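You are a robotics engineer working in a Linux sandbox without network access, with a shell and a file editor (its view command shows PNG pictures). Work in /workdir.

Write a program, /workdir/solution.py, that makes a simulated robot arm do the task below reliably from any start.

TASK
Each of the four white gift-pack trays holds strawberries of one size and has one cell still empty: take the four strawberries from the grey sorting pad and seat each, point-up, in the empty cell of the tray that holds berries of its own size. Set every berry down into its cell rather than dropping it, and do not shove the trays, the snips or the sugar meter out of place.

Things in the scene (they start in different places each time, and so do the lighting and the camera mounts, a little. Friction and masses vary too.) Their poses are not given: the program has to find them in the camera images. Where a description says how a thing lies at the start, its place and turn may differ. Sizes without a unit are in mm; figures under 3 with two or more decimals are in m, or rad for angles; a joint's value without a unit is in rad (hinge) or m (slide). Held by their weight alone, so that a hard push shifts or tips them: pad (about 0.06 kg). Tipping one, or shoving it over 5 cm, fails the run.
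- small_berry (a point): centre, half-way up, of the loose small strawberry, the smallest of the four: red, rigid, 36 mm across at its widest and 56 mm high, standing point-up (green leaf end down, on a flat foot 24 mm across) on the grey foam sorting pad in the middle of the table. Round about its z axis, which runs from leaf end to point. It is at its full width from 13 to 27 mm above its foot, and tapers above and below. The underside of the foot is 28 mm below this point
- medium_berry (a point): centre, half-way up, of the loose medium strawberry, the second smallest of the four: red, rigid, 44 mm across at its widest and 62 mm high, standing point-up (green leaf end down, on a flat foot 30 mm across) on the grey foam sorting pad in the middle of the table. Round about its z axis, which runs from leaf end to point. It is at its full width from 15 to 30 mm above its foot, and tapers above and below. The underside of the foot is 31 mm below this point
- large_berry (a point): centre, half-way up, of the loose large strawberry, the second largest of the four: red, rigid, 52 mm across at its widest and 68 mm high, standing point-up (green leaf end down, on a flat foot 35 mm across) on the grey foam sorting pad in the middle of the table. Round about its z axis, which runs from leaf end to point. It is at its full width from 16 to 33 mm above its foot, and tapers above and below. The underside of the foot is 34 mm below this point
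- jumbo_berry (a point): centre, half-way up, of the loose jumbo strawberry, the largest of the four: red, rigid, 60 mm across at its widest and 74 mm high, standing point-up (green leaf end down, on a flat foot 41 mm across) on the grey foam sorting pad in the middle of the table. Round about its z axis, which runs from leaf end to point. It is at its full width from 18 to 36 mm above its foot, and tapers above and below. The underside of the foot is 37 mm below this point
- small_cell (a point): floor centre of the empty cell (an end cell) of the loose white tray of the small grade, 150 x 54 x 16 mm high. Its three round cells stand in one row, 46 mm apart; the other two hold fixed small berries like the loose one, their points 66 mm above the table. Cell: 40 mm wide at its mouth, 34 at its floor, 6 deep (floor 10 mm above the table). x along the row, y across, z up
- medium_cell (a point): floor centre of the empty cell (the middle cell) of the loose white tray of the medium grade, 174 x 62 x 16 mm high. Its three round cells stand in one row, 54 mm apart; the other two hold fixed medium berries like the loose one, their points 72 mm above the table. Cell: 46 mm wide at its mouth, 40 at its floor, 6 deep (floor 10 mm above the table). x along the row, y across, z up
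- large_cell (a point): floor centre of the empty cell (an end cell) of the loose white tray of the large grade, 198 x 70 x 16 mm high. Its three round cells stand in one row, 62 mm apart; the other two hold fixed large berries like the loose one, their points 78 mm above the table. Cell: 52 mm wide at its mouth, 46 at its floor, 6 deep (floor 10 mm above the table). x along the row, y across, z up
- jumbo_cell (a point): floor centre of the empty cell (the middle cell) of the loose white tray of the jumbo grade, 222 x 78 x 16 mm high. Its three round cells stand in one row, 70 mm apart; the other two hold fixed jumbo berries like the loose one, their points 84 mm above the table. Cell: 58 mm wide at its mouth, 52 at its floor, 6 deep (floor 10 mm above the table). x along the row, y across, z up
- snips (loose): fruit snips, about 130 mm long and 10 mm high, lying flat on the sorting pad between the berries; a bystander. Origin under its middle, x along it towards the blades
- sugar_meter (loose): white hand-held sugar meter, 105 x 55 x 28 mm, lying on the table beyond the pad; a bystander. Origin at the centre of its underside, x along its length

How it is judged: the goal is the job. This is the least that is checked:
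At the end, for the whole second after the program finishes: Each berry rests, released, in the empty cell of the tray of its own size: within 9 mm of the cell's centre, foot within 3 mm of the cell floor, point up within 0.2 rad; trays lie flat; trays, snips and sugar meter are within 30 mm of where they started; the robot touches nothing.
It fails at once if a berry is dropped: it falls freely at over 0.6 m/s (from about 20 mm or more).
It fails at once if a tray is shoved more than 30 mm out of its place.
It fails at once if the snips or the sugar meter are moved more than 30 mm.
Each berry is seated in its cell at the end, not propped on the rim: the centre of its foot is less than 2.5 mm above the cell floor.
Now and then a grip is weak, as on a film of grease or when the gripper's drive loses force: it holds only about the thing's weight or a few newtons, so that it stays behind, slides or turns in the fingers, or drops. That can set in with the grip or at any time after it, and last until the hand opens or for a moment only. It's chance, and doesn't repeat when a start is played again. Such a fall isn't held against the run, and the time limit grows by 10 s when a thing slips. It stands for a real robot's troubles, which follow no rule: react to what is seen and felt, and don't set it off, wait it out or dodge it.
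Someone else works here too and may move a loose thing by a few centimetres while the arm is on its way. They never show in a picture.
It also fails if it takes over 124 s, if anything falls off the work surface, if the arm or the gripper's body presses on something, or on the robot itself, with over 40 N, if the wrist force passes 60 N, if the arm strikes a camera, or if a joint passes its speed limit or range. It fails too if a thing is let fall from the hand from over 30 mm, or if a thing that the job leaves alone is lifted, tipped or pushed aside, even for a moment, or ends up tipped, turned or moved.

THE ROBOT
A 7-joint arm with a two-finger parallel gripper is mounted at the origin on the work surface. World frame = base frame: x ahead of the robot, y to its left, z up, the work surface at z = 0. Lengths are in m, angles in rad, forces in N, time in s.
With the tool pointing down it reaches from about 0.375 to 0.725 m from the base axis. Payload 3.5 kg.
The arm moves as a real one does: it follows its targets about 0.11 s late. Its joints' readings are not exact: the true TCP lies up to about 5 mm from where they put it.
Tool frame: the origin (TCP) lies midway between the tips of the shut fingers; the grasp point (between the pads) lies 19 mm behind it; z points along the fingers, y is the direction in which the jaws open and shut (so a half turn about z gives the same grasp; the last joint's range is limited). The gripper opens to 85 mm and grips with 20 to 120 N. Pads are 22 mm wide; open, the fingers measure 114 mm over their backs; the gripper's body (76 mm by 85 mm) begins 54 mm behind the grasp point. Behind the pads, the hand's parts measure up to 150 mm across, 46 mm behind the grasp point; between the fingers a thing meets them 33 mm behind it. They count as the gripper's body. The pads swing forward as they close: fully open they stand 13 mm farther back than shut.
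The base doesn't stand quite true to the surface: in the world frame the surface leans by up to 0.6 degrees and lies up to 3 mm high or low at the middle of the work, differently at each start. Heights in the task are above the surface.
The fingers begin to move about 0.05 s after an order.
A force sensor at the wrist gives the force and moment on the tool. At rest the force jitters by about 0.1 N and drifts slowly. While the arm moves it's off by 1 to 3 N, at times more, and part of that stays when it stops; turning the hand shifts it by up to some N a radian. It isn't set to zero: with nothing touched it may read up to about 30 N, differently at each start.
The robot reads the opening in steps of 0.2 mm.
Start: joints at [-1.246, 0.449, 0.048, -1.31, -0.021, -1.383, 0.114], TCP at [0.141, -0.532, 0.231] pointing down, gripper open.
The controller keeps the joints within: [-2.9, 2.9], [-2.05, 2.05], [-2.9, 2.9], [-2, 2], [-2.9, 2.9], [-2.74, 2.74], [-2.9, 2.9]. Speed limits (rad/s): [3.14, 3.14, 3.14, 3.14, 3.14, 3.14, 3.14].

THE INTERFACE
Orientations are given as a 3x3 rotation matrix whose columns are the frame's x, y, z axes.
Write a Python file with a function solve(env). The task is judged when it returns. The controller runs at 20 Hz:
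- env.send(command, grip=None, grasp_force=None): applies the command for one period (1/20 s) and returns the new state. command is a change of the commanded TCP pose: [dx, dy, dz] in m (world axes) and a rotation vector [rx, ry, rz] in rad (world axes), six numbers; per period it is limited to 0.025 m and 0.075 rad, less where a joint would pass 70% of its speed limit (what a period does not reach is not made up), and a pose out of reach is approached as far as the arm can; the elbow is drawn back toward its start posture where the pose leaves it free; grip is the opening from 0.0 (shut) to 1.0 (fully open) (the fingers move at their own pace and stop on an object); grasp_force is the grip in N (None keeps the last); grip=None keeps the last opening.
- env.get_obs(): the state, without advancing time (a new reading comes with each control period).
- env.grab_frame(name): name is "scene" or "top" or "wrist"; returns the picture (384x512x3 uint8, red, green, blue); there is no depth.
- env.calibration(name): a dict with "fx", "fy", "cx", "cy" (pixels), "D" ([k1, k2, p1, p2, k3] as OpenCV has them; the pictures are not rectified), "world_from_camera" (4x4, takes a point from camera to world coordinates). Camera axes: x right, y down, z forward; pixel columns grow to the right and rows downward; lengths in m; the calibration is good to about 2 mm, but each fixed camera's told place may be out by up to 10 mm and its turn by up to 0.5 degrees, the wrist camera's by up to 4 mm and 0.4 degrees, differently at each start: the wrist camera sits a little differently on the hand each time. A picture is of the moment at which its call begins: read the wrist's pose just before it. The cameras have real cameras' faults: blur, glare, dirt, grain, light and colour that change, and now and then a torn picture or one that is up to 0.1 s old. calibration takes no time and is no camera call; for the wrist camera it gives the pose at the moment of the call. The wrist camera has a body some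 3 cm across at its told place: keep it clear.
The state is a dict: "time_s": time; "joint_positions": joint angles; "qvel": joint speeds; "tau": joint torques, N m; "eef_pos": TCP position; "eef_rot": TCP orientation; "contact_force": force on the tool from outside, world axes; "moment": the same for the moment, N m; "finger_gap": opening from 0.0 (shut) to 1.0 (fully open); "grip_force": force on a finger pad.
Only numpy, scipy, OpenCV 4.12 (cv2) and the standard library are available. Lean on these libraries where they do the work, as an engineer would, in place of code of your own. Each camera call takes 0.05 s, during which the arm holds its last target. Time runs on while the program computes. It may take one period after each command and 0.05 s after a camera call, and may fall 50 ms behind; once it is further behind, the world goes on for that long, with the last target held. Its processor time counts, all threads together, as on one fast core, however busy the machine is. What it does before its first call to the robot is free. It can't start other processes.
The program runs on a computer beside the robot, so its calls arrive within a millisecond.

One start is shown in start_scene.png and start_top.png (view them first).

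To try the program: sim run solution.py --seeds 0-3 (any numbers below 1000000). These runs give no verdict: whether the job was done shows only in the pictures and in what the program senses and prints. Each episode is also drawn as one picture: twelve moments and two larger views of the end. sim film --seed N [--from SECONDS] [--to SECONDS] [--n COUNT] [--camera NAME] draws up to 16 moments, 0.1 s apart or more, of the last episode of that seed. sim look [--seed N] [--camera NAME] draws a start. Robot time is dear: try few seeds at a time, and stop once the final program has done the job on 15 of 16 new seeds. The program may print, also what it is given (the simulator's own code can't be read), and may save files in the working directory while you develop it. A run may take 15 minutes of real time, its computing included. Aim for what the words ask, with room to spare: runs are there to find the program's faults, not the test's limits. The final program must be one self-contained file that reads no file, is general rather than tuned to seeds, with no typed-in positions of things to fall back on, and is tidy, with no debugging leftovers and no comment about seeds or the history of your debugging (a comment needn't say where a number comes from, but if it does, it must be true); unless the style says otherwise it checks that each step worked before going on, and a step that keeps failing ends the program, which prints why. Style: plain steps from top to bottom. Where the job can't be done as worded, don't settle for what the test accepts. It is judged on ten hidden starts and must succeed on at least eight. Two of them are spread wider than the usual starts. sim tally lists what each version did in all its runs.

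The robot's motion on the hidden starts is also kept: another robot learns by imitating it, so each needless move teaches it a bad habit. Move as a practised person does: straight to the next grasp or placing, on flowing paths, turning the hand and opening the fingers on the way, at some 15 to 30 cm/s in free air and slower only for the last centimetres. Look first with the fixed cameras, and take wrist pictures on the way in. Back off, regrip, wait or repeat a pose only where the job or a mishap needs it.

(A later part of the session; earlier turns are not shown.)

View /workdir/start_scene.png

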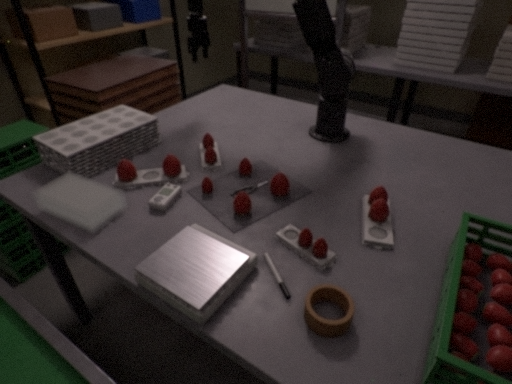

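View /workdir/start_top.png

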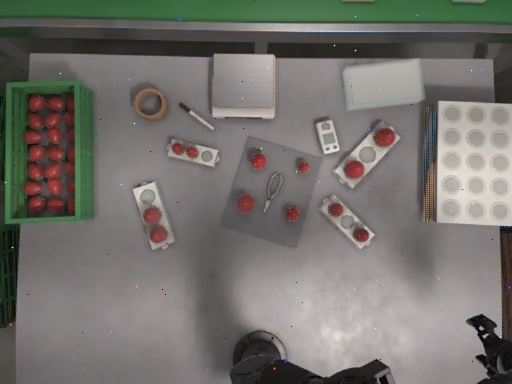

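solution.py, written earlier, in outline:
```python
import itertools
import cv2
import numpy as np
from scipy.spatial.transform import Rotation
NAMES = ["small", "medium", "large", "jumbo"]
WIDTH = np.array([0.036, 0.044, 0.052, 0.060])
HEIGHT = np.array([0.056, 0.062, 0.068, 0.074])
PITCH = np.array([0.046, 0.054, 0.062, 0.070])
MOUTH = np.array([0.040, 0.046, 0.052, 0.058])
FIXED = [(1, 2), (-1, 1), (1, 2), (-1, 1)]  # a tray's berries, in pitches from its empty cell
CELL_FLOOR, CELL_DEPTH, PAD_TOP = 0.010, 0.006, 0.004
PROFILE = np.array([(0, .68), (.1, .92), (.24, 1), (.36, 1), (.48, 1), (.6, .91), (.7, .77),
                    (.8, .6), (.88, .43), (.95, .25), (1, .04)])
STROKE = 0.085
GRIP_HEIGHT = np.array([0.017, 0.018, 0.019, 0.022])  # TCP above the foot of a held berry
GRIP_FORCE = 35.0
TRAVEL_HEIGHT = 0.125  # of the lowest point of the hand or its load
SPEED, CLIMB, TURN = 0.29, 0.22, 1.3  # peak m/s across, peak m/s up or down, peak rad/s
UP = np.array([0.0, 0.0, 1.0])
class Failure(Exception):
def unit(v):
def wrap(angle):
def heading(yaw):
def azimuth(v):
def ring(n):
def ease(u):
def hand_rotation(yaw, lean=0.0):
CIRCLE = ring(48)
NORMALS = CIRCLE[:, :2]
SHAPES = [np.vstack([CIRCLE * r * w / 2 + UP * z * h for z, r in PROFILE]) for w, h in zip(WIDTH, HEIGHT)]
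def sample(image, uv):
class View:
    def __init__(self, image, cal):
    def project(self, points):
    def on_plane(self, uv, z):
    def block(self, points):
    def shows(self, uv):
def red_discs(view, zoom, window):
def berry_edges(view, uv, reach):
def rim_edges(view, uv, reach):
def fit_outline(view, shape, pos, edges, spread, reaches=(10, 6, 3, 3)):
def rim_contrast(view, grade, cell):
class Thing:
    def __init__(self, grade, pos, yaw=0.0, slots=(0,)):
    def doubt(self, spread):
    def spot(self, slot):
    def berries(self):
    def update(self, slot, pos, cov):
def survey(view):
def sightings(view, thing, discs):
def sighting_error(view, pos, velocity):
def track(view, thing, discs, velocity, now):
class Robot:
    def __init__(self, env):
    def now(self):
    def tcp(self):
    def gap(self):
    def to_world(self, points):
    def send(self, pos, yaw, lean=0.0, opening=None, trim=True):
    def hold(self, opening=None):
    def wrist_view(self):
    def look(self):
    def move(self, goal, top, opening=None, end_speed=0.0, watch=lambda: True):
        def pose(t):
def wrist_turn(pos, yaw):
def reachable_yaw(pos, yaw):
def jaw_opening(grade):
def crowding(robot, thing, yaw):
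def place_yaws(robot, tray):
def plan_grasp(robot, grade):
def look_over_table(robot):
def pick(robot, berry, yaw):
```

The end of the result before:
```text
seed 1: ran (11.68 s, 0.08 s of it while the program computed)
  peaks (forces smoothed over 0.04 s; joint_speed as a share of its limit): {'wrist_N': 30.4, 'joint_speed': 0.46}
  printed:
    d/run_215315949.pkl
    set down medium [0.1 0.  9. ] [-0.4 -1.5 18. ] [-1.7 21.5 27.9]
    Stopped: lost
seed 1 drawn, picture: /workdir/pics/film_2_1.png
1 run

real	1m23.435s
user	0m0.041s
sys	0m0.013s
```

```bash
cd /workdir; cat > an.py <<'E'
import pickle,sys,glob
from solution import *
np.set_printoptions(precision=1,suppress=True,linewidth=220)
def load(n): return pickle.load(open(glob.glob(f'd/run_*{n}*.pkl')[0],'rb'))
def steps(L,a,b):
    for c,g,o in L['steps']:
        if a<=o['time_s']<=b: print(f"{o['time_s']:.2f}",o['eef_pos']*1000,c[:3]*1000,o['contact_force'],g and round(g,2),round(o['finger_gap']*85,1),round(o['grip_force'],1),round(o['joint_positions'][6],2))
def sheet(L,a,b,n=12,out='m.png'):
    S=[s for s in L['states'] if a<=s['t']<=b]; S=[S[i] for i in np.unique(np.linspace(0,len(S)-1,n).round().astype(int))];I=[]
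    for s in S:
        _,o,c,im=L['frames'][s['n']-1]; v=View(im,c); im=np.ascontiguousarray(im[...,::-1])
        def draw(P,col):
            if ((P-v.eye)@v.R[:,2]).min()>.03: cv2.polylines(im,[cv2.convexHull((v.project(P)*8).astype(np.int32))],True,col,1,cv2.LINE_AA,3)
        for k,(p,y,_) in enumerate(s['things']):
            g=k%4
            if k<4:
                if s['load']==g: p=o['eef_pos']+o['eef_rot']@s['foot']
                draw(SHAPES[g]+p,(0,255,255))
            else:
                for sl in FIXED[g]: draw(SHAPES[g]+p+sl*PITCH[g]*heading(y),(255,0,0))
                draw(CIRCLE*MOUTH[g]/2+p+.006*UP,(0,200,0))
        cv2.putText(im,f"{s['t']:.2f}",(5,20),0,.6,(0,0,255),2); I.append(im)
    while len(I)%3: I.append(I[0]*0)
    cv2.imwrite(out,np.vstack([np.hstack(I[i:i+3]) for i in range(0,len(I),3)]))
E
python3 -c "
from an import *
L=load('215315949');steps(L,3.5,12);sheet(L,3,12,15)
print(np.array([s['cpu']*1000 for s in L['states']]))
_,o,c,im=L['frames'][5];T=np.eye(4);T[:3,:3]=o['eef_rot'];T[:3,3]=o['eef_pos'];print((np.linalg.inv(T)@c['world_from_camera'])*1000,c['fx'],L['frames'][0][2]['world_from_camera']*1000)
"
```

View /workdir/m.png

View /workdir/pics/film_2_1.png

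```text
3.53 [456.9  67.7 124.3] [ 3.4  5.6 -4.2] [-1.2 -3.5 -0.9] 0.82 70.0 0.0 1.06
3.58 [459.   71.6 122.9] [ 2.8  4.9 -7.4] [ 0.7 -4.2 -1.7] 0.82 70.0 0.0 1.06
3.68 [463.2  79.2 114.4] [ 1.9  3.1 -9.9] [ 0.4 -2.4 -3. ] 0.82 70.0 0.0 1.07
3.73 [465.   81.2 109.8] [  1.3   2.2 -11.6] [ 1.3 -3.5 -1.2] 0.82 70.0 0.0 1.07
3.83 [468.7  85.6  95.3] [  0.4   0.5 -12.5] [ 1.3 -2.7 -2.7] 0.82 70.0 0.0 1.08
3.88 [469.8  86.3  88.7] [ -0.1  -0.3 -12.8] [ 0.6 -3.9 -0.7] 0.82 70.0 0.0 1.08
3.98 [469.1  86.2  70.4] [ -0.3  -0.4 -12.3] [ 0.3 -3.1 -3.2] 0.82 70.0 0.0 1.08
4.03 [468.5  85.9  63.4] [ -0.2  -0.2 -11.1] [ 0.7 -2.4 -1.4] 0.82 70.0 0.0 1.07
4.13 [469.   86.   46.5] [-0.2 -0.2 -9.1] [ 1.1 -3.2 -2.5] 0.82 70.0 0.0 1.07
4.18 [468.8  85.8  40.8] [-0.3 -0.2 -6.4] [ 0.6 -4.  -1.1] 0.82 70.0 0.0 1.07
4.28 [468.1  85.7  29.3] [-0.4 -0.2 -3. ] [ 1.1 -3.3 -2.9] 0.82 70.0 0.0 1.07
4.33 [467.8  85.3  26.6] [-0.2 -0.2 -0.2] [ 0.9 -3.9 -1.5] 0.82 70.0 0.0 1.07
4.38 [467.4  85.   24.8] [-0.1 -0.2 -0. ] [ 0.9 -3.3 -2. ] 0.0 70.0 0.0 1.07
4.43 [467.2  84.7  24. ] [0. 0. 0.] [ 0.9 -3.8 -2. ] 0.0 64.3 0.0 1.07
4.48 [467.1  84.5  23.8] [0. 0. 0.] [ 0.9 -3.7 -1.9] 0.0 57.0 0.0 1.07
4.53 [467.1  84.4  23.7] [0. 0. 0.] [ 1.  -3.7 -1.9] 0.0 49.7 0.0 1.07
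4.58 [466.7  84.3  23.7] [0. 0. 0.] [ 0.3 -3.5  9.2] 0.0 42.2 22.7 1.07
4.63 [466.7  84.3  23.8] [0. 0. 0.] [ 1.3 -3.7  6.8] 0.0 41.8 35.0 1.07
4.68 [466.7  84.4  23.9] [0.  0.  3.1] [ 1.2 -4.2  4.4] None 41.8 34.7 1.07
4.73 [466.7  84.3  24. ] [0.1 0.  8.4] [ 1.3 -4.   0.7] None 41.8 35.0 1.07
4.83 [463.9  83.3  30.3] [ 0.1  0.  12.4] [ 1.2 -3.8 -2.6] None 41.8 35.5 1.07
4.88 [464.4  83.3  36.1] [ 0.7  0.2 15.1] [ 1.2 -3.8 -4.4] None 41.8 35.5 1.07
4.98 [466.2  83.2  55.9] [ 0.6  0.2 16.3] [ 0.4 -4.7 -0.4] None 41.8 35.5 1.07
5.03 [466.9  83.7  64.4] [ 0.9 -1.7 16.3] [ 0.3 -4.4 -3.7] None 41.8 35.5 1.07
5.13 [467.7  83.9  87.9] [ 2.1 -5.1 14.9] [ 1.9 -4.  -0.7] None 41.8 35.5 1.06
5.18 [468.8  83.6  96.4] [ 3.2 -8.5 12.1] [ 0.6 -1.1 -2.8] None 41.8 35.5 1.05
5.28 [472.2  72.6 116.1] [  4.2 -11.1   8. ] [ 0.7 -4.6 -1.6] None 41.8 35.6 1.02
5.33 [474.   67.4 121.7] [  5.2 -13.4   2.6] [ 0.1 -4.3 -2.5] None 41.8 35.6 0.99
5.43 [482.3  48.3 130.1] [  3.9 -10.1   0. ] [ 6.2 -4.5 -4.5] None 41.8 35.6 0.93
5.48 [483.1  40.3 132.2] [  4.1 -10.8   0. ] [-3.8 -5.7  0.2] None 41.8 35.6 0.91
5.53 [486.6  35.1 132.6] [  4.4 -11.5   0. ] [ 1.5 -2.8 -1.9] None 41.8 35.6 0.87
5.58 [490.9  25.9 132.9] [  4.6 -12.1   0. ] [ 2.2 -2.4 -2.9] None 41.8 35.6 0.83
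5.63 [495.2  14.1 133. ] [  4.8 -12.6   0. ] [ 1.7 -1.9 -2.2] None 41.8 35.6 0.79
5.68 [499.6   2.  133. ] [  4.9 -13.   -0. ] [ 1.1 -2.8 -3.6] None 41.8 35.6 0.74
5.73 [504.4 -10.5 133. ] [  5.1 -13.3  -0. ] [ 0.2 -1.6 -2.7] None 41.8 35.6 0.7
5.78 [509.4 -23.5 133. ] [  5.1 -13.5  -0. ] [ 1.4 -2.4 -3.3] None 41.8 35.6 0.65
5.83 [514.4 -36.7 133. ] [  5.2 -13.6  -0. ] [ 1.3 -3.3 -2.2] None 41.8 35.6 0.61
5.88 [519.6 -50.1 133. ] [  5.2 -13.6  -0. ] [ 0.8 -3.3 -2.8] None 41.8 35.6 0.56
5.93 [524.8 -63.6 133. ] [  5.1 -13.5  -0. ] [ 1.1 -3.2 -2.7] None 41.8 35.6 0.51
5.98 [529.9 -77.2 133. ] [  5.1 -13.3  -0. ] [-1.1 -4.6 -2.9] None 41.8 35.6 0.47
6.03 [535.1 -90.6 133. ] [  4.9 -13.   -0. ] [ 1.  -4.5 -0.9] None 41.8 35.6 0.42
6.08 [ 540.1 -103.9  133. ] [  4.8 -12.5  -0. ] [ 2.7 -4.2 -1.8] None 41.8 35.6 0.38
6.13 [ 545.  -116.9  133. ] [  4.6 -12.   -0. ] [ 2.1 -2.5 -2.7] None 41.8 35.6 0.34
6.18 [ 549.7 -129.8  133. ] [  4.4 -11.4   0. ] [ 1.3 -2.8 -1.8] None 41.8 35.6 0.3
6.23 [ 554.2 -142.6  133. ] [  6.  -15.8  -0.5] [ 0.1 -1.7 -2.1] None 41.8 35.6 0.26
6.28 [ 558.8 -155.2  132.9] [  5.3 -13.9  -4. ] [ 0.6 -3.2 -1.5] None 41.8 35.6 0.22
6.38 [ 568.7 -180.6  129.2] [ 1.2 -2.9  2.3] [ 2.4 -3.6 -4.1] None 41.8 35.6 0.16
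6.43 [ 566.9 -189.7  129.4] [ 3.2 -7.6  2.1] [ 0.8 -6.4 -2.4] None 41.8 35.6 0.14
6.53 [ 574.7 -193.   131.9] [ 3.8 -9.2  0. ] [ 2.3 -3.1 -2.4] None 41.8 35.6 0.11
6.58 [ 575.9 -194.9  132.9] [ 4.  -9.9 -0.1] [-4.5  0.5  0.1] None 41.8 35.6 0.1
6.68 [ 582.8 -209.7  132.7] [ 3.6 -9.3 -3.2] [ 0.6 -4.4 -2.5] None 41.8 35.6 0.06
6.73 [ 582.5 -217.1  132.1] [ 2.8 -7.3 -6.5] [-1.1 -5.6  0. ] None 41.8 35.6 0.05
6.83 [ 588.1 -229.   124.7] [ 1.5 -3.9 -9.3] [ 0.4 -4.  -4.6] None 41.8 35.6 0.03
6.88 [ 588.7 -231.9  120.5] [  0.   -0.2 -11.2] [ 1.4 -3.1 -0.8] None 41.8 35.6 0.03
6.98 [ 591.9 -235.   106.3] [ -0.2   0.3 -12.5] [ 2.9 -4.2 -3.7] None 41.8 35.6 0.02
7.03 [ 592.9 -234.9  100. ] [ -0.2   0.1 -13.1] [ 1.4 -2.9 -0.3] None 41.8 35.6 0.02
7.13 [ 591.9 -234.    81.1] [ -0.4   0.3 -12.9] [ 0.5 -1.5 -2.9] None 41.8 35.6 0.02
7.18 [ 590.8 -234.1   74.2] [ -0.3   0.1 -12.1] [-0.2 -2.4 -1.9] None 41.8 35.6 0.03
7.28 [ 590.9 -234.2   55.8] [ -0.3   0.2 -10.7] [ 1.1 -4.5 -4.3] None 41.8 35.6 0.03
7.33 [ 590.5 -234.3   49.7] [-0.4  0.1 -8.5] [ 0.4 -3.6 -0.6] None 41.8 35.6 0.03
7.43 [ 589.7 -233.9   35.5] [-0.2 -0.  -5.7] [ 1.1 -2.9 -3.4] None 41.8 35.6 0.03
7.48 [ 589.1 -233.9   31.6] [-0.1 -0.  -2.1] [ 1.1 -3.3 -1.7] None 41.8 35.6 0.03
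7.53 [ 589.  -234.    28.9] [ 0.  -0.  -0.7] [-1.8  0.7 21.5] None 41.8 37.8 0.04
7.58 [ 589.2 -234.    28.8] [ 0.   0.  -0.7] [-7.  -0.1 27.9] None 41.8 38.5 0.04
7.63 [ 589.9 -234.3   28.8] [0. 0. 1.] [-6.6  0.  29.6] 0.73 41.8 38.7 0.04
7.68 [ 591.7 -233.2   26.5] [0. 0. 0.] [ 1.6 -2.7 -3. ] 0.73 47.5 0.0 0.04
7.73 [ 590.8 -232.7   25. ] [0. 0. 0.] [ 0.9 -2.8 -1.4] 0.73 54.8 0.0 0.04
7.78 [ 589.6 -232.6   24.6] [0. 0. 0.] [ 0.9 -3.6 -1.3] 0.73 61.2 0.0 0.04
7.83 [ 589.1 -232.7   24.4] [0.  0.  3.2] [ 0.8 -2.9 -1.8] None 61.9 0.0 0.04
7.88 [ 589.  -233.    24.5] [ 0.  -0.3  8.7] [ 1.3 -3.1 -1.8] None 62.1 0.0 0.04
7.98 [ 586.5 -233.4   30.3] [ 0.  -0.2 12.7] [ 0.6 -3.1 -1.1] None 62.1 0.0 0.04
8.03 [ 586.  -233.6   36.1] [ 0.5 -0.1 15.3] [ 0.1 -1.8 -4.3] None 62.1 0.0 0.04
8.13 [ 588.  -235.9   57. ] [ 0.6  0.3 16.2] [ 1.6 -3.2 -0.4] 0.92 62.1 0.0 0.04
8.18 [ 588.7 -236.2   65.5] [ 0.3  5.2 15.6] [ 0.8 -3.6 -4.3] 0.92 67.8 0.0 0.03
8.28 [ 588.9 -232.7   88.7] [ 0.2 10.1 13.6] [ 0.1 -2.7  1. ] 0.92 77.8 0.0 0.03
8.33 [ 589.2 -229.4   96.5] [ 0.1 14.1 10.1] [ 0.3 -5.  -3.1] 0.92 78.0 0.0 0.02
8.43 [ 590.6 -212.7  115.5] [ 0.  11.2  4. ] [2.5 1.6 0.3] 0.92 78.0 0.0 -0.01
8.48 [ 592.8 -203.5  119.4] [-0.2 12.4  1.3] [ 2.1 -2.2 -2.7] 0.92 78.0 0.0 -0.02
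8.53 [ 592.1 -193.7  122. ] [-0.6 13.3  0. ] [ 0.7 -2.8 -1.6] 0.92 78.0 0.0 -0.04
8.58 [ 590.6 -183.6  123.5] [-0.5 13.9  0. ] [ 1.2 -2.6 -2.2] 0.92 78.0 0.0 -0.06
8.63 [ 589.4 -171.6  124.2] [-0.2 14.3  0. ] [ 0.7 -3.  -1.9] 0.92 78.0 0.0 -0.08
8.68 [ 588.9 -156.8  124.3] [ 0.1 14.5  0. ] [ 1.2 -3.4 -3.2] 0.92 78.0 0.0 -0.1
8.73 [ 588.8 -141.3  124.2] [ 0.2 14.4  0. ] [ 1.8 -3.5 -2.7] 0.92 78.0 0.0 -0.13
8.78 [ 589.1 -126.1  124.3] [ 0.2 14.1 -0.1] [ 2.1 -3.2 -2.6] 0.92 78.0 0.0 -0.15
8.83 [ 589.5 -110.9  124.3] [ 0.2 13.5 -1.6] [ 2.1 -3.7 -1.8] 0.92 78.0 0.0 -0.18
8.88 [589.9 -96.  123.8] [ 0.1 12.6 -3.3] [ 0.7 -3.  -2. ] 0.92 78.0 0.0 -0.2
8.93 [590.2 -82.8 122.2] [ 0.  11.5 -4.7] [-0.7 -1.9 -2.9] 0.92 78.0 0.0 -0.22
8.98 [590.3 -70.3 119.1] [-0.  10.2 -6. ] [ 0.6 -3.1 -1.4] 0.92 78.0 0.0 -0.24
9.03 [590.4 -58.8 114.8] [ -0.   12.1 -10.8] [ 0.6 -2.9 -2.9] 0.92 78.0 0.0 -0.26
9.08 [590.7 -48.  109.3] [ -0.    7.6 -12.3] [ 0.9 -3.5 -0.5] 0.92 78.0 0.0 -0.28
9.18 [591.1 -29.8  92.1] [ -0.1   2.2 -13. ] [ 1.5  0.4 -2.6] 0.92 78.0 0.0 -0.3
9.23 [591.7 -27.2  85.4] [ -0.2  -0.  -12.9] [ 1.4 -2.6  0.7] 0.92 78.0 0.0 -0.3
9.33 [590.6 -24.2  66.3] [ -0.2  -0.2 -12. ] [ 0.3 -2.1 -2.8] 0.92 78.0 0.0 -0.31
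9.38 [589.8 -25.   59.5] [ -0.1  -0.1 -10.4] [-1.  -2.7 -0.6] 0.92 78.0 0.0 -0.31
9.48 [589.8 -25.6  43. ] [ 0.1 -0.2 -8. ] [ 0.4 -1.6 -3.6] 0.92 78.0 0.0 -0.31
9.53 [589.4 -26.4  37.9] [ 0.1 -0.1 -4.9] [-1.3 -2.4 -1. ] 0.92 78.0 0.0 -0.31
9.63 [589.4 -27.2  27.8] [ 0.1 -0.3 -1.1] [ 0.1 -2.5 -2.8] 0.92 78.0 0.0 -0.31
9.68 [589.4 -27.8  26. ] [ 0.2 -0.2 -0. ] [ 1.1 -2.7 -1.9] 0.92 78.0 0.0 -0.31
9.73 [589.6 -28.4  24.9] [ 0.2 -0.1 -0. ] [ 1.1 -2.5 -1.7] 0.0 78.0 0.0 -0.31
9.78 [589.3 -28.8  24.2] [0. 0. 0.] [ 0.7 -2.7 -1.4] 0.0 72.3 0.0 -0.31
9.83 [588.9 -29.   23.7] [0. 0. 0.] [ 0.7 -2.5 -1.8] 0.0 65.4 0.0 -0.31
9.88 [588.7 -29.2  23.6] [0. 0. 0.] [ 0.5 -2.5 -1.9] 0.0 58.1 0.0 -0.31
9.93 [589.1 -29.4  23.7] [0. 0. 0.] [ 1.1 -2.   0.4] 0.0 50.8 4.1 -0.31
9.98 [590.  -29.4  24. ] [0. 0. 0.] [ 1.1 -2.3  1.4] 0.0 49.5 36.6 -0.31
10.03 [589.9 -29.4  24. ] [0. 0. 0.] [ 0.8 -2.7  0.1] 0.0 49.5 36.4 -0.31
10.08 [589.9 -29.4  24.1] [0.  0.  3.1] [ 0.9 -2.7 -0.6] None 49.5 36.4 -0.32
10.13 [589.8 -29.3  24.4] [0.1 0.2 8.2] [ 1.2 -2.7 -2.6] None 49.5 36.4 -0.32
10.23 [589.2 -29.3  30.5] [ 0.1  0.2 12.2] [ 1.1 -3.  -1.4] None 50.4 10.2 -0.32
10.28 [589.6 -28.8  36. ] [ 0.2  0.2 15. ] [ 2.1 -3.4 -3.6] None 50.6 0.3 -0.32
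10.38 [590.8 -28.6  56.3] [ 0.1  0.1 16.3] [ 1.6 -3.1 -0.5] None 37.3 0.0 -0.33
[16.7 12.6 13.8 12.4 11.9 20.5 18.6 18.5 16.4 15.9 24.8 22.6 19.  12.9 19.5 15.2 19.4 21.9 20.6 26.7 23.7 27.5 28.8 29.7 25.5 26.6 21.6 26.3 17.1 22.8 22.7 18.3 18.8 19.1 17.5 18.8 20. ]
[[  -0.  -956.1 -293.2   75.3]
 [1000.    -0.1    0.2  -14.1]
 [  -0.2 -293.2  956.1 -142.4]
 [   0.     0.     0.  1000. ]] 266.9866666666667 [[ -20.  -995.9   88.5  478.6]
 [-999.8   20.4    3.1   26.8]
 [  -4.9  -88.4 -996.1 1290.2]
 [   0.     0.     0.  1000. ]]
```

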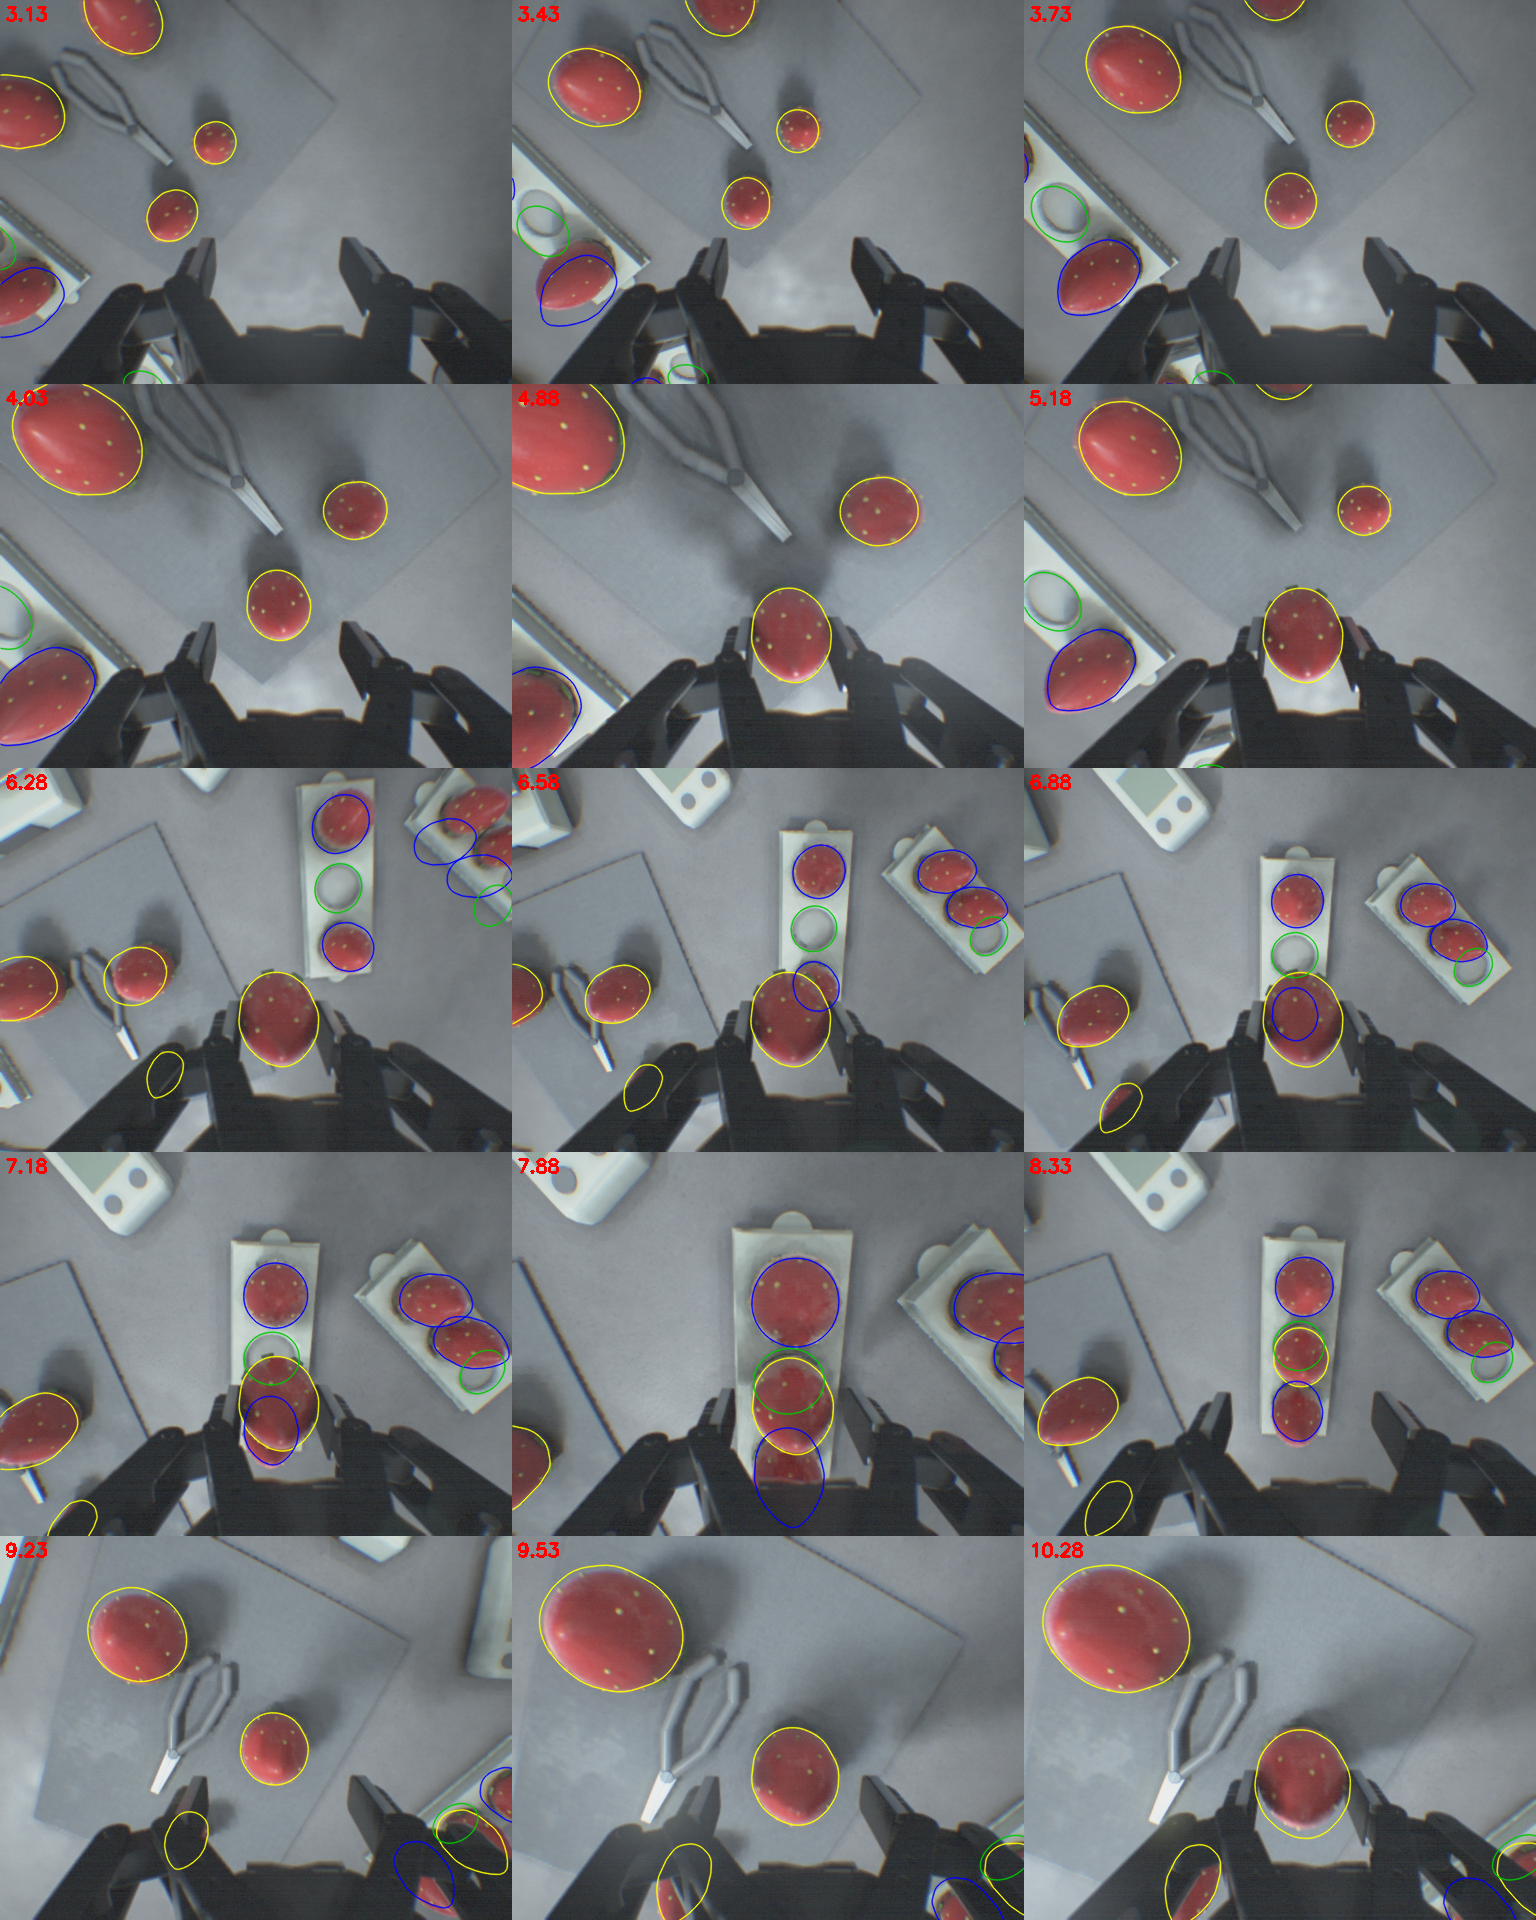

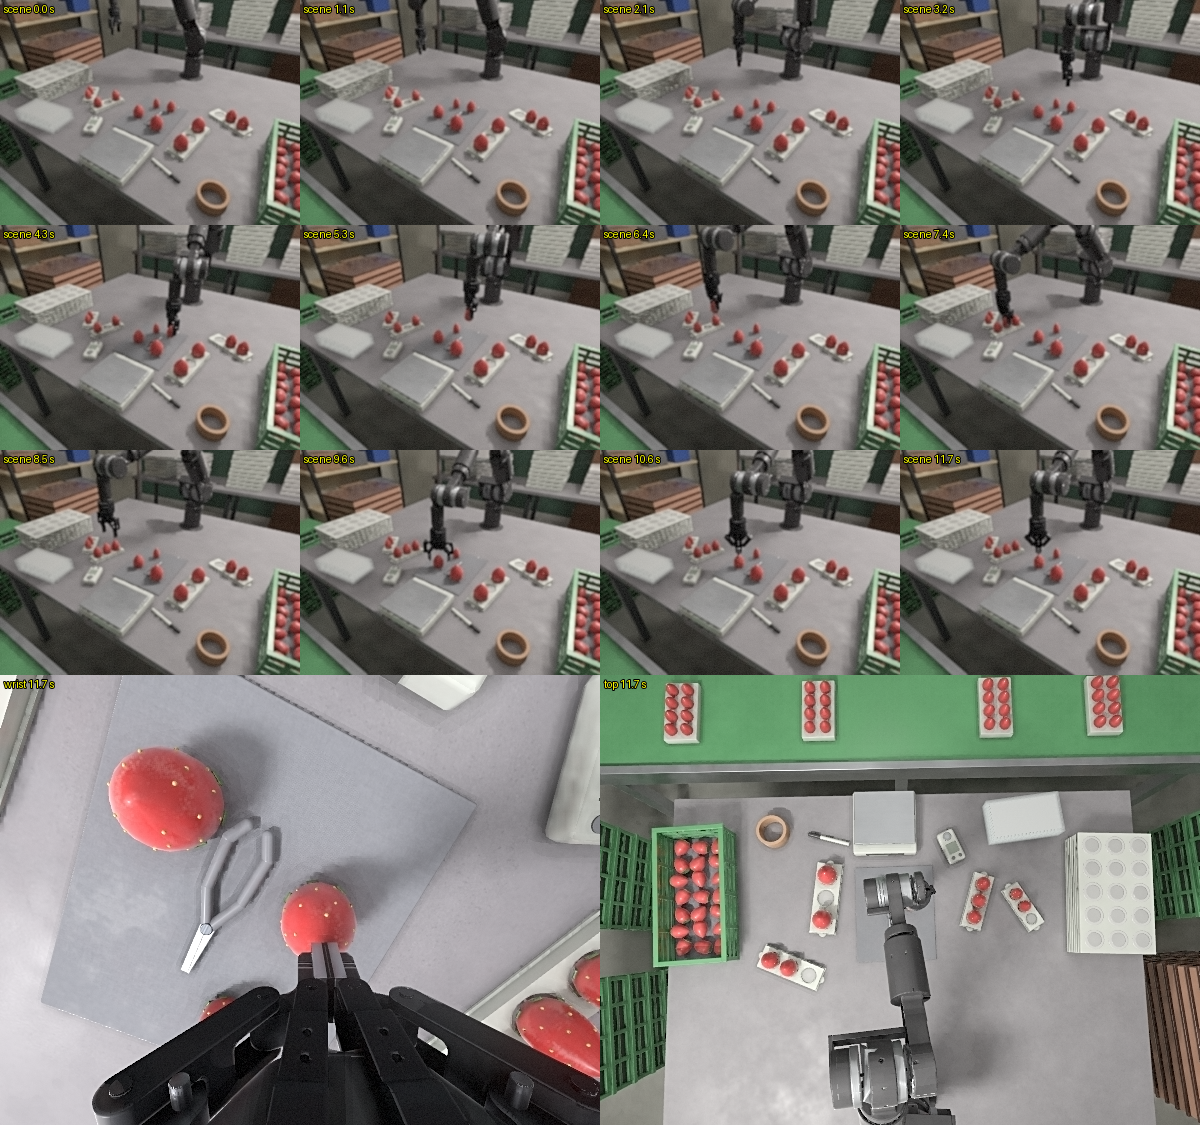

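```bash
cd /workdir; cat >> an.py <<'E'
import solution as so
class FakeEnv:
    def __init__(s,f): s.f=f
    def get_obs(s): return s.f[1]
    def calibration(s,n): return s.f[2]
    def grab_frame(s,n): return s.f[3]
def meas(L,k,a,b):
    for s in L['states']:
        if not a<=s['t']<=b: continue
        f=L['frames'][s['n']-1]; r=Robot(FakeEnv(f)); v=r.wrist_view()
        if s['load'] is not None: v.block(SHAPES[s['load']]+r.to_world(s['foot']))
        p,y,_=s['things'][k]; g=k%4; t=Thing(g,p,y,FIXED[g] if k>3 else (0,))
        out=[f"{sl}:{(q-t.spot(sl)+p)*1000} s{np.sqrt(c[2,2])*1000:.1f}" for sl,q,c in sightings(v,t,red_discs(v,1,31))]
        if k>3:
            fit=fit_outline(v,CIRCLE*MOUTH[g]/2+CELL_DEPTH*UP,p,rim_edges,(.01,.01,.02),(7,4,3))
            if fit: out.append(f"rim {fit[0]*1000}")
        print(f"{s['t']:.2f} z{r.tcp()[2]*1000:.0f}",s['vel']*100,p*1000,*out)
E
python3 -c "
from an import *
L=load('215315949');meas(L,1,2.5,4.4);print();meas(L,5,5.5,8.5);print();meas(L,2,8,9.8)
f=[L['frames'][s['n']-1] for s in L['states'] if abs(s['t']-6.88)<.02][0]
v=View(f[3],f[2]);c=f[3][90:230,210:360,::-1]
cv2.imwrite('m.png',cv2.resize(np.hstack([c,np.dstack([np.clip(v.red[90:230,210:360]*3+60,0,255)]*3).astype(np.uint8)]),None,fx=6,fy=6,interpolation=0))
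print(v.red[133,250:320].round());print(v.grey[133,250:320].round())
"
```

View /workdir/m.png

```text
2.98 z125 [10.8 22.1  0.2] [468.2  87.4   3.7] 0:[467.9  86.    4.3] s3.7
3.13 z125 [ 7.8 12.1  0.3] [470.4  93.6   4.4] 0:[471.2  95.9   5.2] s3.1
3.28 z125 [ 7.  11.1  0.1] [469.   89.2   5. ] 0:[467.5  84.4   5.5] s3.3
3.43 z125 [ 6.  13.7  0. ] [468.5  87.7   5.7] 0:[467.6  83.7   7. ] s2.9
3.58 z123 [ 4.2  7.7 -2.8] [468.1  86.1   6. ] 0:[467.5  84.    6.5] s2.9
3.73 z110 [ 3.6  4.1 -9.1] [467.7  85.    6.3] 0:[467.3  84.1   6.5] s2.6
3.88 z89 [  2.1   1.5 -13.3] [467.4  84.6   6.2] 0:[466.7  84.5   5. ] s2.2
4.03 z63 [ -1.1  -0.5 -13.9] [467.2  84.5   6.1] 0:[466.7  84.4   4.4] s2.6
4.18 z41 [ -0.3  -0.5 -11.3] [467.1  84.5   5.9] 0:[466.3  84.8   3.1] s4.0

6.28 z133 [  9.2 -25.2  -0.1] [ 594.  -241.2    1.4] -1:[ 597.1 -250.    -4.2] s2.8 1:[ 591.8 -240.4   -0.1] s3.1 rim [ 593.  -245.6  -13.8]
6.43 z129 [ -3.6 -18.1   0.4] [ 590.6 -233.8    2.6] -1:[ 591.5 -238.2   -1.5] s2.9 1:[ 587.9 -229.7    3.1] s7.7 rim [ 586.9 -234.6  -13.3]
6.58 z133 [ 2.5 -3.8  2. ] [ 590.2 -233.5    2.9] -1:[ 591.1 -236.2   -1.8] s2.9 1:[ 588.1 -231.2    4.7] s10.2 rim [ 586.1 -234.4  -13.2]
6.73 z132 [ -0.5 -14.9  -1.2] [ 590.  -233.5    2.2] -1:[ 590.4 -234.6   -0.1] s2.9 rim [ 585.3 -232.6  -13.2]
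6.88 z121 [ 1.  -5.9 -8.3] [ 589.7 -233.2    2.1] -1:[ 590.1 -233.7    0.7] s2.7 rim [ 584.9 -231.3  -11. ]
7.03 z100 [  1.9   0.2 -12.7] [ 589.4 -232.8    2.2] -1:[ 589.8 -233.3    0.6] s2.4 rim [ 584.5 -231.    -8.6]
7.18 z74 [ -2.1  -0.1 -13.8] [ 589.2 -232.6    2. ] -1:[ 589.2 -233.4   -4.4] s2.0 rim [ 585.5 -230.9   -5.3]
7.33 z50 [ -0.8  -0.2 -12.2] [ 589.2 -232.6    1.8] -1:[ 589.5 -233.4   -3.5] s1.6 rim [ 585.3 -231.2   -5.5]
7.88 z24 [-0.2 -0.6  0.1] [ 589.8 -232.8    2.3] -1:[ 590.8 -233.1    4.3] s1.1 rim [ 590.  -232.7    9.9]
8.03 z36 [-1.1 -0.4 11.6] [ 590.2 -232.9    2.5] -1:[ 591.  -233.1    3.3] s1.2
8.18 z65 [ 1.4 -0.7 16.9] [ 590.4 -233.     2.5] -1:[ 590.7 -233.1    2.9] s1.7
8.33 z97 [ 0.6  6.6 15.6] [ 590.5 -233.1    2.5] -1:[ 590.6 -233.6    1.5] s2.2

8.03 z36 [-1.1 -0.4 11.6] [590.5 -27.6   4.6]
8.18 z65 [ 1.4 -0.7 16.9] [590.5 -27.6   4.6]
8.33 z97 [ 0.6  6.6 15.6] [590.2 -27.4   4.5] 0:[589.2 -25.8   3.3] s1.8
9.08 z109 [  0.5  21.5 -11. ] [590.2 -27.6   4.5] 0:[590.  -28.7   4.1] s2.1
9.23 z85 [  1.    5.4 -13.5] [590.3 -28.    4.6] 0:[590.3 -28.5   4.9] s2.2
9.38 z60 [ -1.6  -1.5 -13.6] [590.3 -28.2   4.7] 0:[590.3 -28.5   4.1] s2.5
9.53 z38 [ -0.8  -1.5 -10.2] [590.2 -28.4   4.6] 0:[589.7 -29.1   2.7] s3.3
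[ 74.  82.  87.  91.  93.  94.  95.  95.  96.  96.  96.  96.  98. 100.  99. 100. 100.  98.  95.  92.  91.  91.  88.  83.  80.  79.  76.  74.  73.  71.  68.  66.  65.  66.  68.  68.  67.  69.  72.  73.  69.  62.  53.
  45.  43.  43.  44.  43.  40.  28.   7.  -9. -15. -16. -18. -20. -14.   1.   4.   1.  -1.  -2.  -4.  -4.  -2.  -1.  -0.   0.   0.   1.]
[119. 116. 114. 113. 112. 112. 111. 111. 110. 110. 111. 111. 111. 112. 112. 112. 112. 112. 111. 109. 106. 104. 102. 102. 102. 103. 102. 100.  95.  93.  93.  94.  95.  94.  91.  89.  89.  87.  85.  84.  85.  89.  96.
 101. 103. 103. 102. 101. 105. 117. 138. 158. 170. 174. 176. 175. 157. 118.  99.  99. 103. 107. 112. 119. 125. 127. 128. 127. 127. 127.]
```

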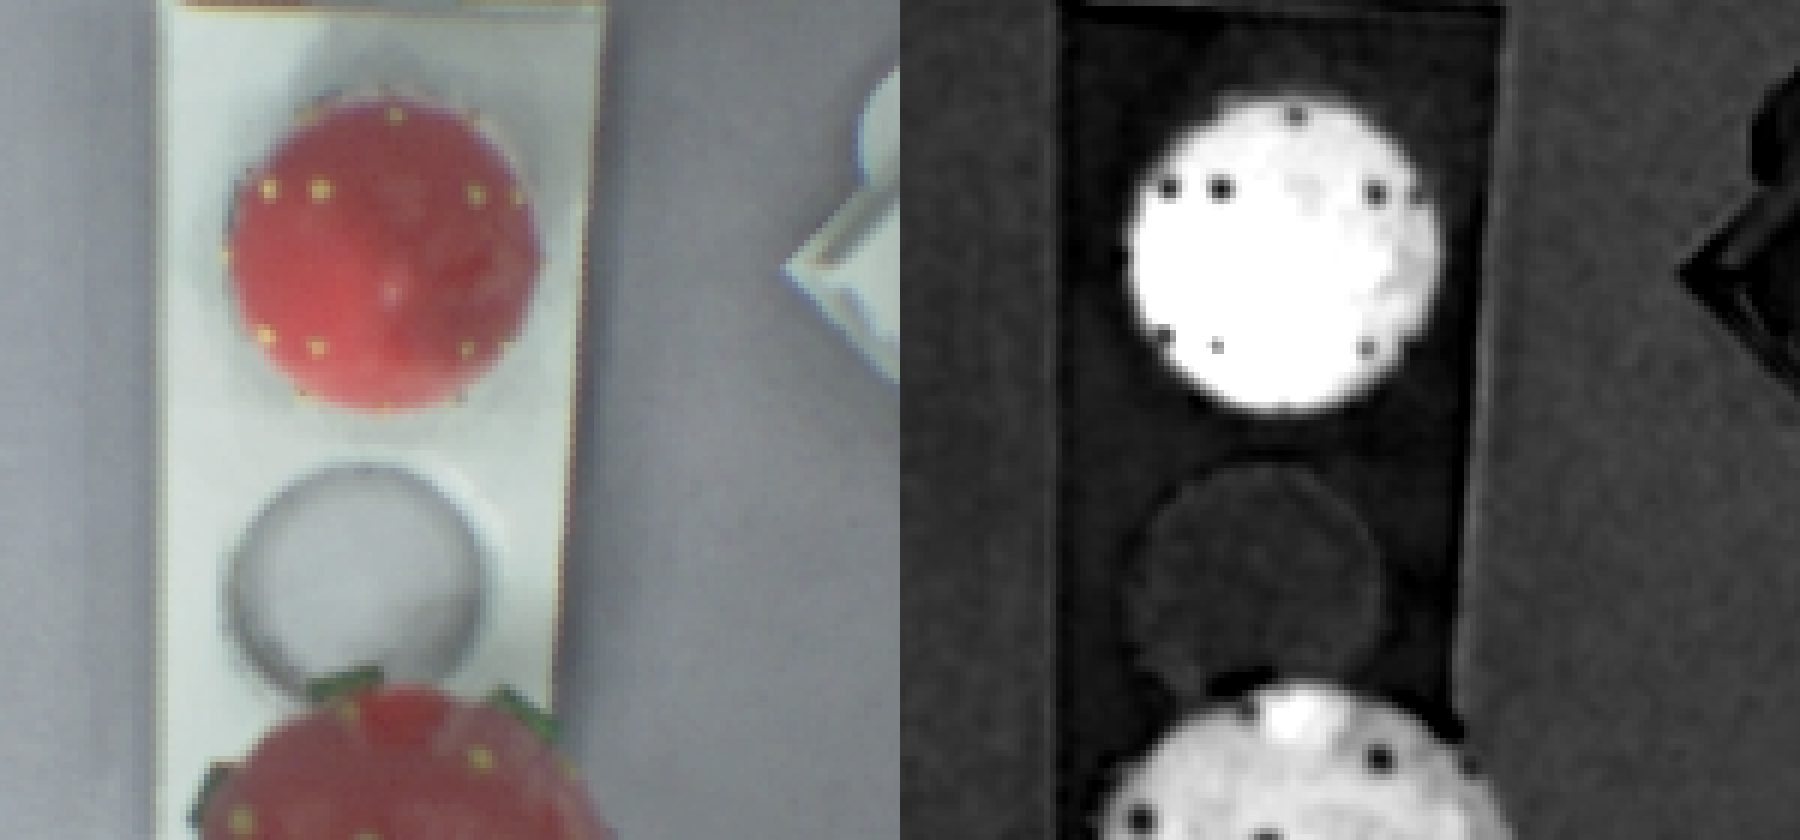

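```bash
cd /workdir; cat > kin.py <<'E'
from an import *
from scipy.optimize import least_squares
np.set_printoptions(precision=4,suppress=True)
O=[o for _,_,o in load('215315949')['steps']]+[t[2] for t in pickle.load(open(glob.glob('d/probe*')[0],'rb'))[1]]
Q=np.array([o['joint_positions'] for o in O])[::3];P=np.array([o['eef_pos'] for o in O])[::3];RR=np.array([o['eef_rot'] for o in O])[::3]
def fk(q,sg,off,R7):
    R=np.tile(np.eye(3),(len(q),1,1));p=np.zeros((len(q),3))
    for i in range(7):
        p=p+R@off[i]; R=R@Rotation.from_rotvec(np.outer(q[:,i]*sg[i],np.eye(3)[2 if i%2==0 else 1])).as_matrix()
    return p+R@off[7],R@R7
best=[]
for sg in itertools.product([1,-1],repeat=7):
    _,R=fk(Q,sg,np.zeros((8,3)),np.eye(3)); D=R.transpose(0,2,1)@RR; best.append((D.std(0).sum(),sg,D.mean(0)))
best.sort(key=lambda b:b[0]);print([(round(b[0],4),b[1]) for b in best[:4]]);sg,R7=best[0][1:];print(R7)
f=lambda x:np.r_[(fk(Q,sg,x.reshape(8,3),R7)[0]-P).ravel(),x*1e-4]
x=least_squares(f,np.zeros(24)).x;print(x.reshape(8,3),np.abs(f(x)).max())
E
python3 kin.py
```

```text
[(np.float64(0.0), (1, 1, 1, -1, 1, -1, 1)), (np.float64(0.013), (1, -1, 1, 1, 1, 1, 1)), (np.float64(0.3349), (1, 1, 1, -1, -1, -1, 1)), (np.float64(0.3369), (1, -1, 1, 1, -1, 1, 1))]
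[[-1.  0.  0.]
 [-0. -1. -0.]
 [-0.  0.  1.]]
[[-0.      0.      0.1239]
 [ 0.      0.0354  0.1239]
 [-0.      0.0354  0.2079]
 [ 0.     -0.034   0.2079]
 [-0.     -0.034   0.1848]
 [ 0.     -0.0284  0.1848]
 [ 0.     -0.0284  0.1604]
 [-0.      0.      0.1604]] 2.078650014554895e-05
```

```bash
cd /workdir; cat > kin2.py <<'E'
from solution import *
sg=np.array([1,1,1,-1,1,-1,1]);off=np.array([[0,0,.1239],[0,.0354,.1239],[0,.0354,.2079],[0,-.034,.2079],[0,-.034,.1848],[0,-.0284,.1848],[0,-.0284,.1604],[0,0,.1604]]);R7=np.diag([-1,-1,1.])
q0=np.array([-1.246,0.449,0.048,-1.31,-0.021,-1.383,0.114]);lim=np.array([2.9,2.05,2.9,2,2.9,2.74,2.9])
def fk(q):
    R=np.eye(3);p=np.zeros(3);A=[];P=[]
    for i in range(7):
        p=p+R@off[i];a=np.eye(3)[2 if i%2==0 else 1]*sg[i];A.append(R@a);P.append(p);R=R@cv2.Rodrigues(a*q[i])[0]
    p=p+R@off[7];A=np.array(A);return p,R@R7,np.r_[np.cross(A,p-np.array(P)).T,A.T]
def solve_to(q,p,R):
    for _ in range(3):
        a,b,J=fk(q);e=np.r_[p-a,cv2.Rodrigues(R@b.T)[0].ravel()];Ji=J.T@np.linalg.inv(J@J.T+1e-4*np.eye(6))
        q=q+Ji@e+(np.eye(7)-Ji@J)@(q0-q)*.05
    return q
if __name__=='__main__':
  for r in (.42,.5,.58,.66):
   for lean in (0,.8,-.8):
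    out=[]
    for yaw in np.arange(-2.4,2.5,.6):
        q=q0.copy();q[0]=0
        for s in np.linspace(0,1,25): q=solve_to(q,np.array([.55+s*(r-.55),0,.23-.2*s]),hand_rotation(yaw*min(1,2*s),lean*max(0,2*s-1)))
        w=np.array([r,0,.03])-.32*hand_rotation(yaw,lean)[:,2]-[0,0,.25]
        out.append(f"{np.linalg.norm(w):.2f} q4{q[3]:+.1f} q7{q[6]:+.1f}{'!' if (abs(q)>lim).any() else ' '}")
    print(r,f'{lean:+.1f}','|'.join(out))
E
python3 kin2.py; python3 - <<'E'
import pickle,glob
from solution import *
log,tr=pickle.load(open(glob.glob('d/probe*')[0],'rb'))
r=[survey(View(cv2.imread(f'L/top_{s}.png')[...,::-1],log[0][2])) for s in range(48)]
for k in (0,1): print(np.percentile([np.hypot(*t.pos[:2]) for a in r for t in a[k]],[0,5,50,95,100]))
E
```

```text
0.42 +0.0 0.43 q4-2.0 q7+2.5 |0.43 q4-2.0 q7+2.0!|0.43 q4-2.0 q7+1.4!|0.43 q4-2.1 q7+0.9!|0.43 q4-2.1 q7+0.4!|0.43 q4-2.1 q7-0.2!|0.43 q4-2.2 q7-0.7!|0.43 q4-2.2 q7-1.3!|0.43 q4-2.2 q7-1.8!
0.42 +0.8 0.29 q4-2.3 q7+0.6!|0.43 q4-1.9 q7+0.8 |0.55 q4-1.6 q7+0.8 |0.62 q4-1.4 q7+0.6 |0.65 q4-1.3 q7+0.3 |0.62 q4-1.5 q7+0.1 |0.55 q4-1.8 q7-0.1 |0.43 q4-2.3 q7-0.2!|0.29 q4-2.7 q7-0.2!
0.42 -0.8 0.61 q4-1.4 q7+2.8 |0.52 q4-1.8 q7+2.7 |0.40 q4-2.3 q7+2.8!|0.26 q4-2.7 q7+3.0!|0.19 q4-2.6 q7+0.2!|0.26 q4-2.4 q7-2.7!|0.40 q4-2.2 q7-2.0!|0.52 q4-1.9 q7-1.9 |0.61 q4-1.6 q7-2.1 
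0.5 +0.0 0.51 q4-1.7 q7+2.4 |0.51 q4-1.7 q7+1.9 |0.51 q4-1.8 q7+1.4 |0.51 q4-1.8 q7+0.9 |0.51 q4-1.9 q7+0.4 |0.51 q4-1.9 q7-0.2 |0.51 q4-1.9 q7-0.7 |0.51 q4-2.0 q7-1.2 |0.51 q4-2.0 q7-1.7 
0.5 +0.8 0.37 q4-2.1 q7+0.8!|0.50 q4-1.7 q7+1.0 |0.62 q4-1.4 q7+0.9 |0.70 q4-1.0 q7+0.7 |0.73 q4-0.9 q7+0.3 |0.70 q4-1.1 q7-0.1 |0.62 q4-1.5 q7-0.3 |0.50 q4-2.0 q7-0.4!|0.37 q4-2.5 q7-0.4!
0.5 -0.8 0.69 q4-1.0 q7+2.7 |0.60 q4-1.5 q7+2.5 |0.47 q4-2.0 q7+2.6 |0.34 q4-2.5 q7+2.8!|0.27 q4-2.4 q7+0.2!|0.34 q4-2.4 q7-1.1!|0.47 q4-2.0 q7-1.6!|0.60 q4-1.6 q7-1.8 |0.69 q4-1.3 q7-2.1 
0.58 +0.0 0.59 q4-1.4 q7+2.4 |0.59 q4-1.5 q7+1.9 |0.59 q4-1.5 q7+1.4 |0.59 q4-1.5 q7+0.9 |0.59 q4-1.6 q7+0.3 |0.59 q4-1.6 q7-0.2 |0.59 q4-1.7 q7-0.7 |0.59 q4-1.7 q7-1.3 |0.59 q4-1.7 q7-1.8 
0.58 +0.8 0.44 q4-1.9 q7+1.1 |0.57 q4-1.5 q7+1.1 |0.70 q4-1.0 q7+1.0 |0.78 q4-0.4 q7+0.7 |0.81 q4-0.2 q7+0.1 |0.78 q4-0.5 q7-0.3 |0.70 q4-1.2 q7-0.5 |0.57 q4-1.8 q7-0.6 |0.44 q4-2.2 q7-0.6!
0.58 -0.8 0.77 q4-0.5 q7+2.6 |0.67 q4-1.2 q7+2.4 |0.54 q4-1.7 q7+2.3 |0.41 q4-2.0 q7+1.8!|0.35 q4-2.2 q7+0.2!|0.41 q4-2.2 q7-0.8!|0.54 q4-1.8 q7-1.5 |0.67 q4-1.3 q7-1.8 |0.77 q4-0.8 q7-2.1 
0.66 +0.0 0.67 q4-1.1 q7+2.4 |0.67 q4-1.1 q7+1.9 |0.67 q4-1.2 q7+1.4 |0.67 q4-1.2 q7+0.8 |0.67 q4-1.3 q7+0.3 |0.67 q4-1.3 q7-0.2 |0.67 q4-1.3 q7-0.8 |0.67 q4-1.4 q7-1.3 |0.67 q4-1.4 q7-1.9 
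0.66 +0.8 0.51 q4-1.7 q7+1.3 |0.65 q4-1.2 q7+1.3 |0.77 q4-0.5 q7+1.2 |0.86 q4-0.1 q7+0.9 |0.89 q4-1.9 q7+1.3 |0.86 q4-0.5 q7-0.3 |0.77 q4-0.6 q7-0.7 |0.65 q4-1.4 q7-0.7 |0.51 q4-2.0 q7-0.8 
0.66 -0.8 0.84 q4+0.3 q7+2.2 |0.75 q4-0.7 q7+2.2 |0.62 q4-1.4 q7+2.1 |0.49 q4-1.8 q7+1.7 |0.43 q4-2.0 q7+0.3 |0.49 q4-2.0 q7-0.7 |0.62 q4-1.5 q7-1.4 |0.75 q4-0.9 q7-1.8 |0.84 q4-0.3 q7-2.1 
[0.43056778 0.45308739 0.57189206 0.68875314 0.72801853]
[0.43925803 0.48442008 0.61529979 0.71535131 0.73787617]
```

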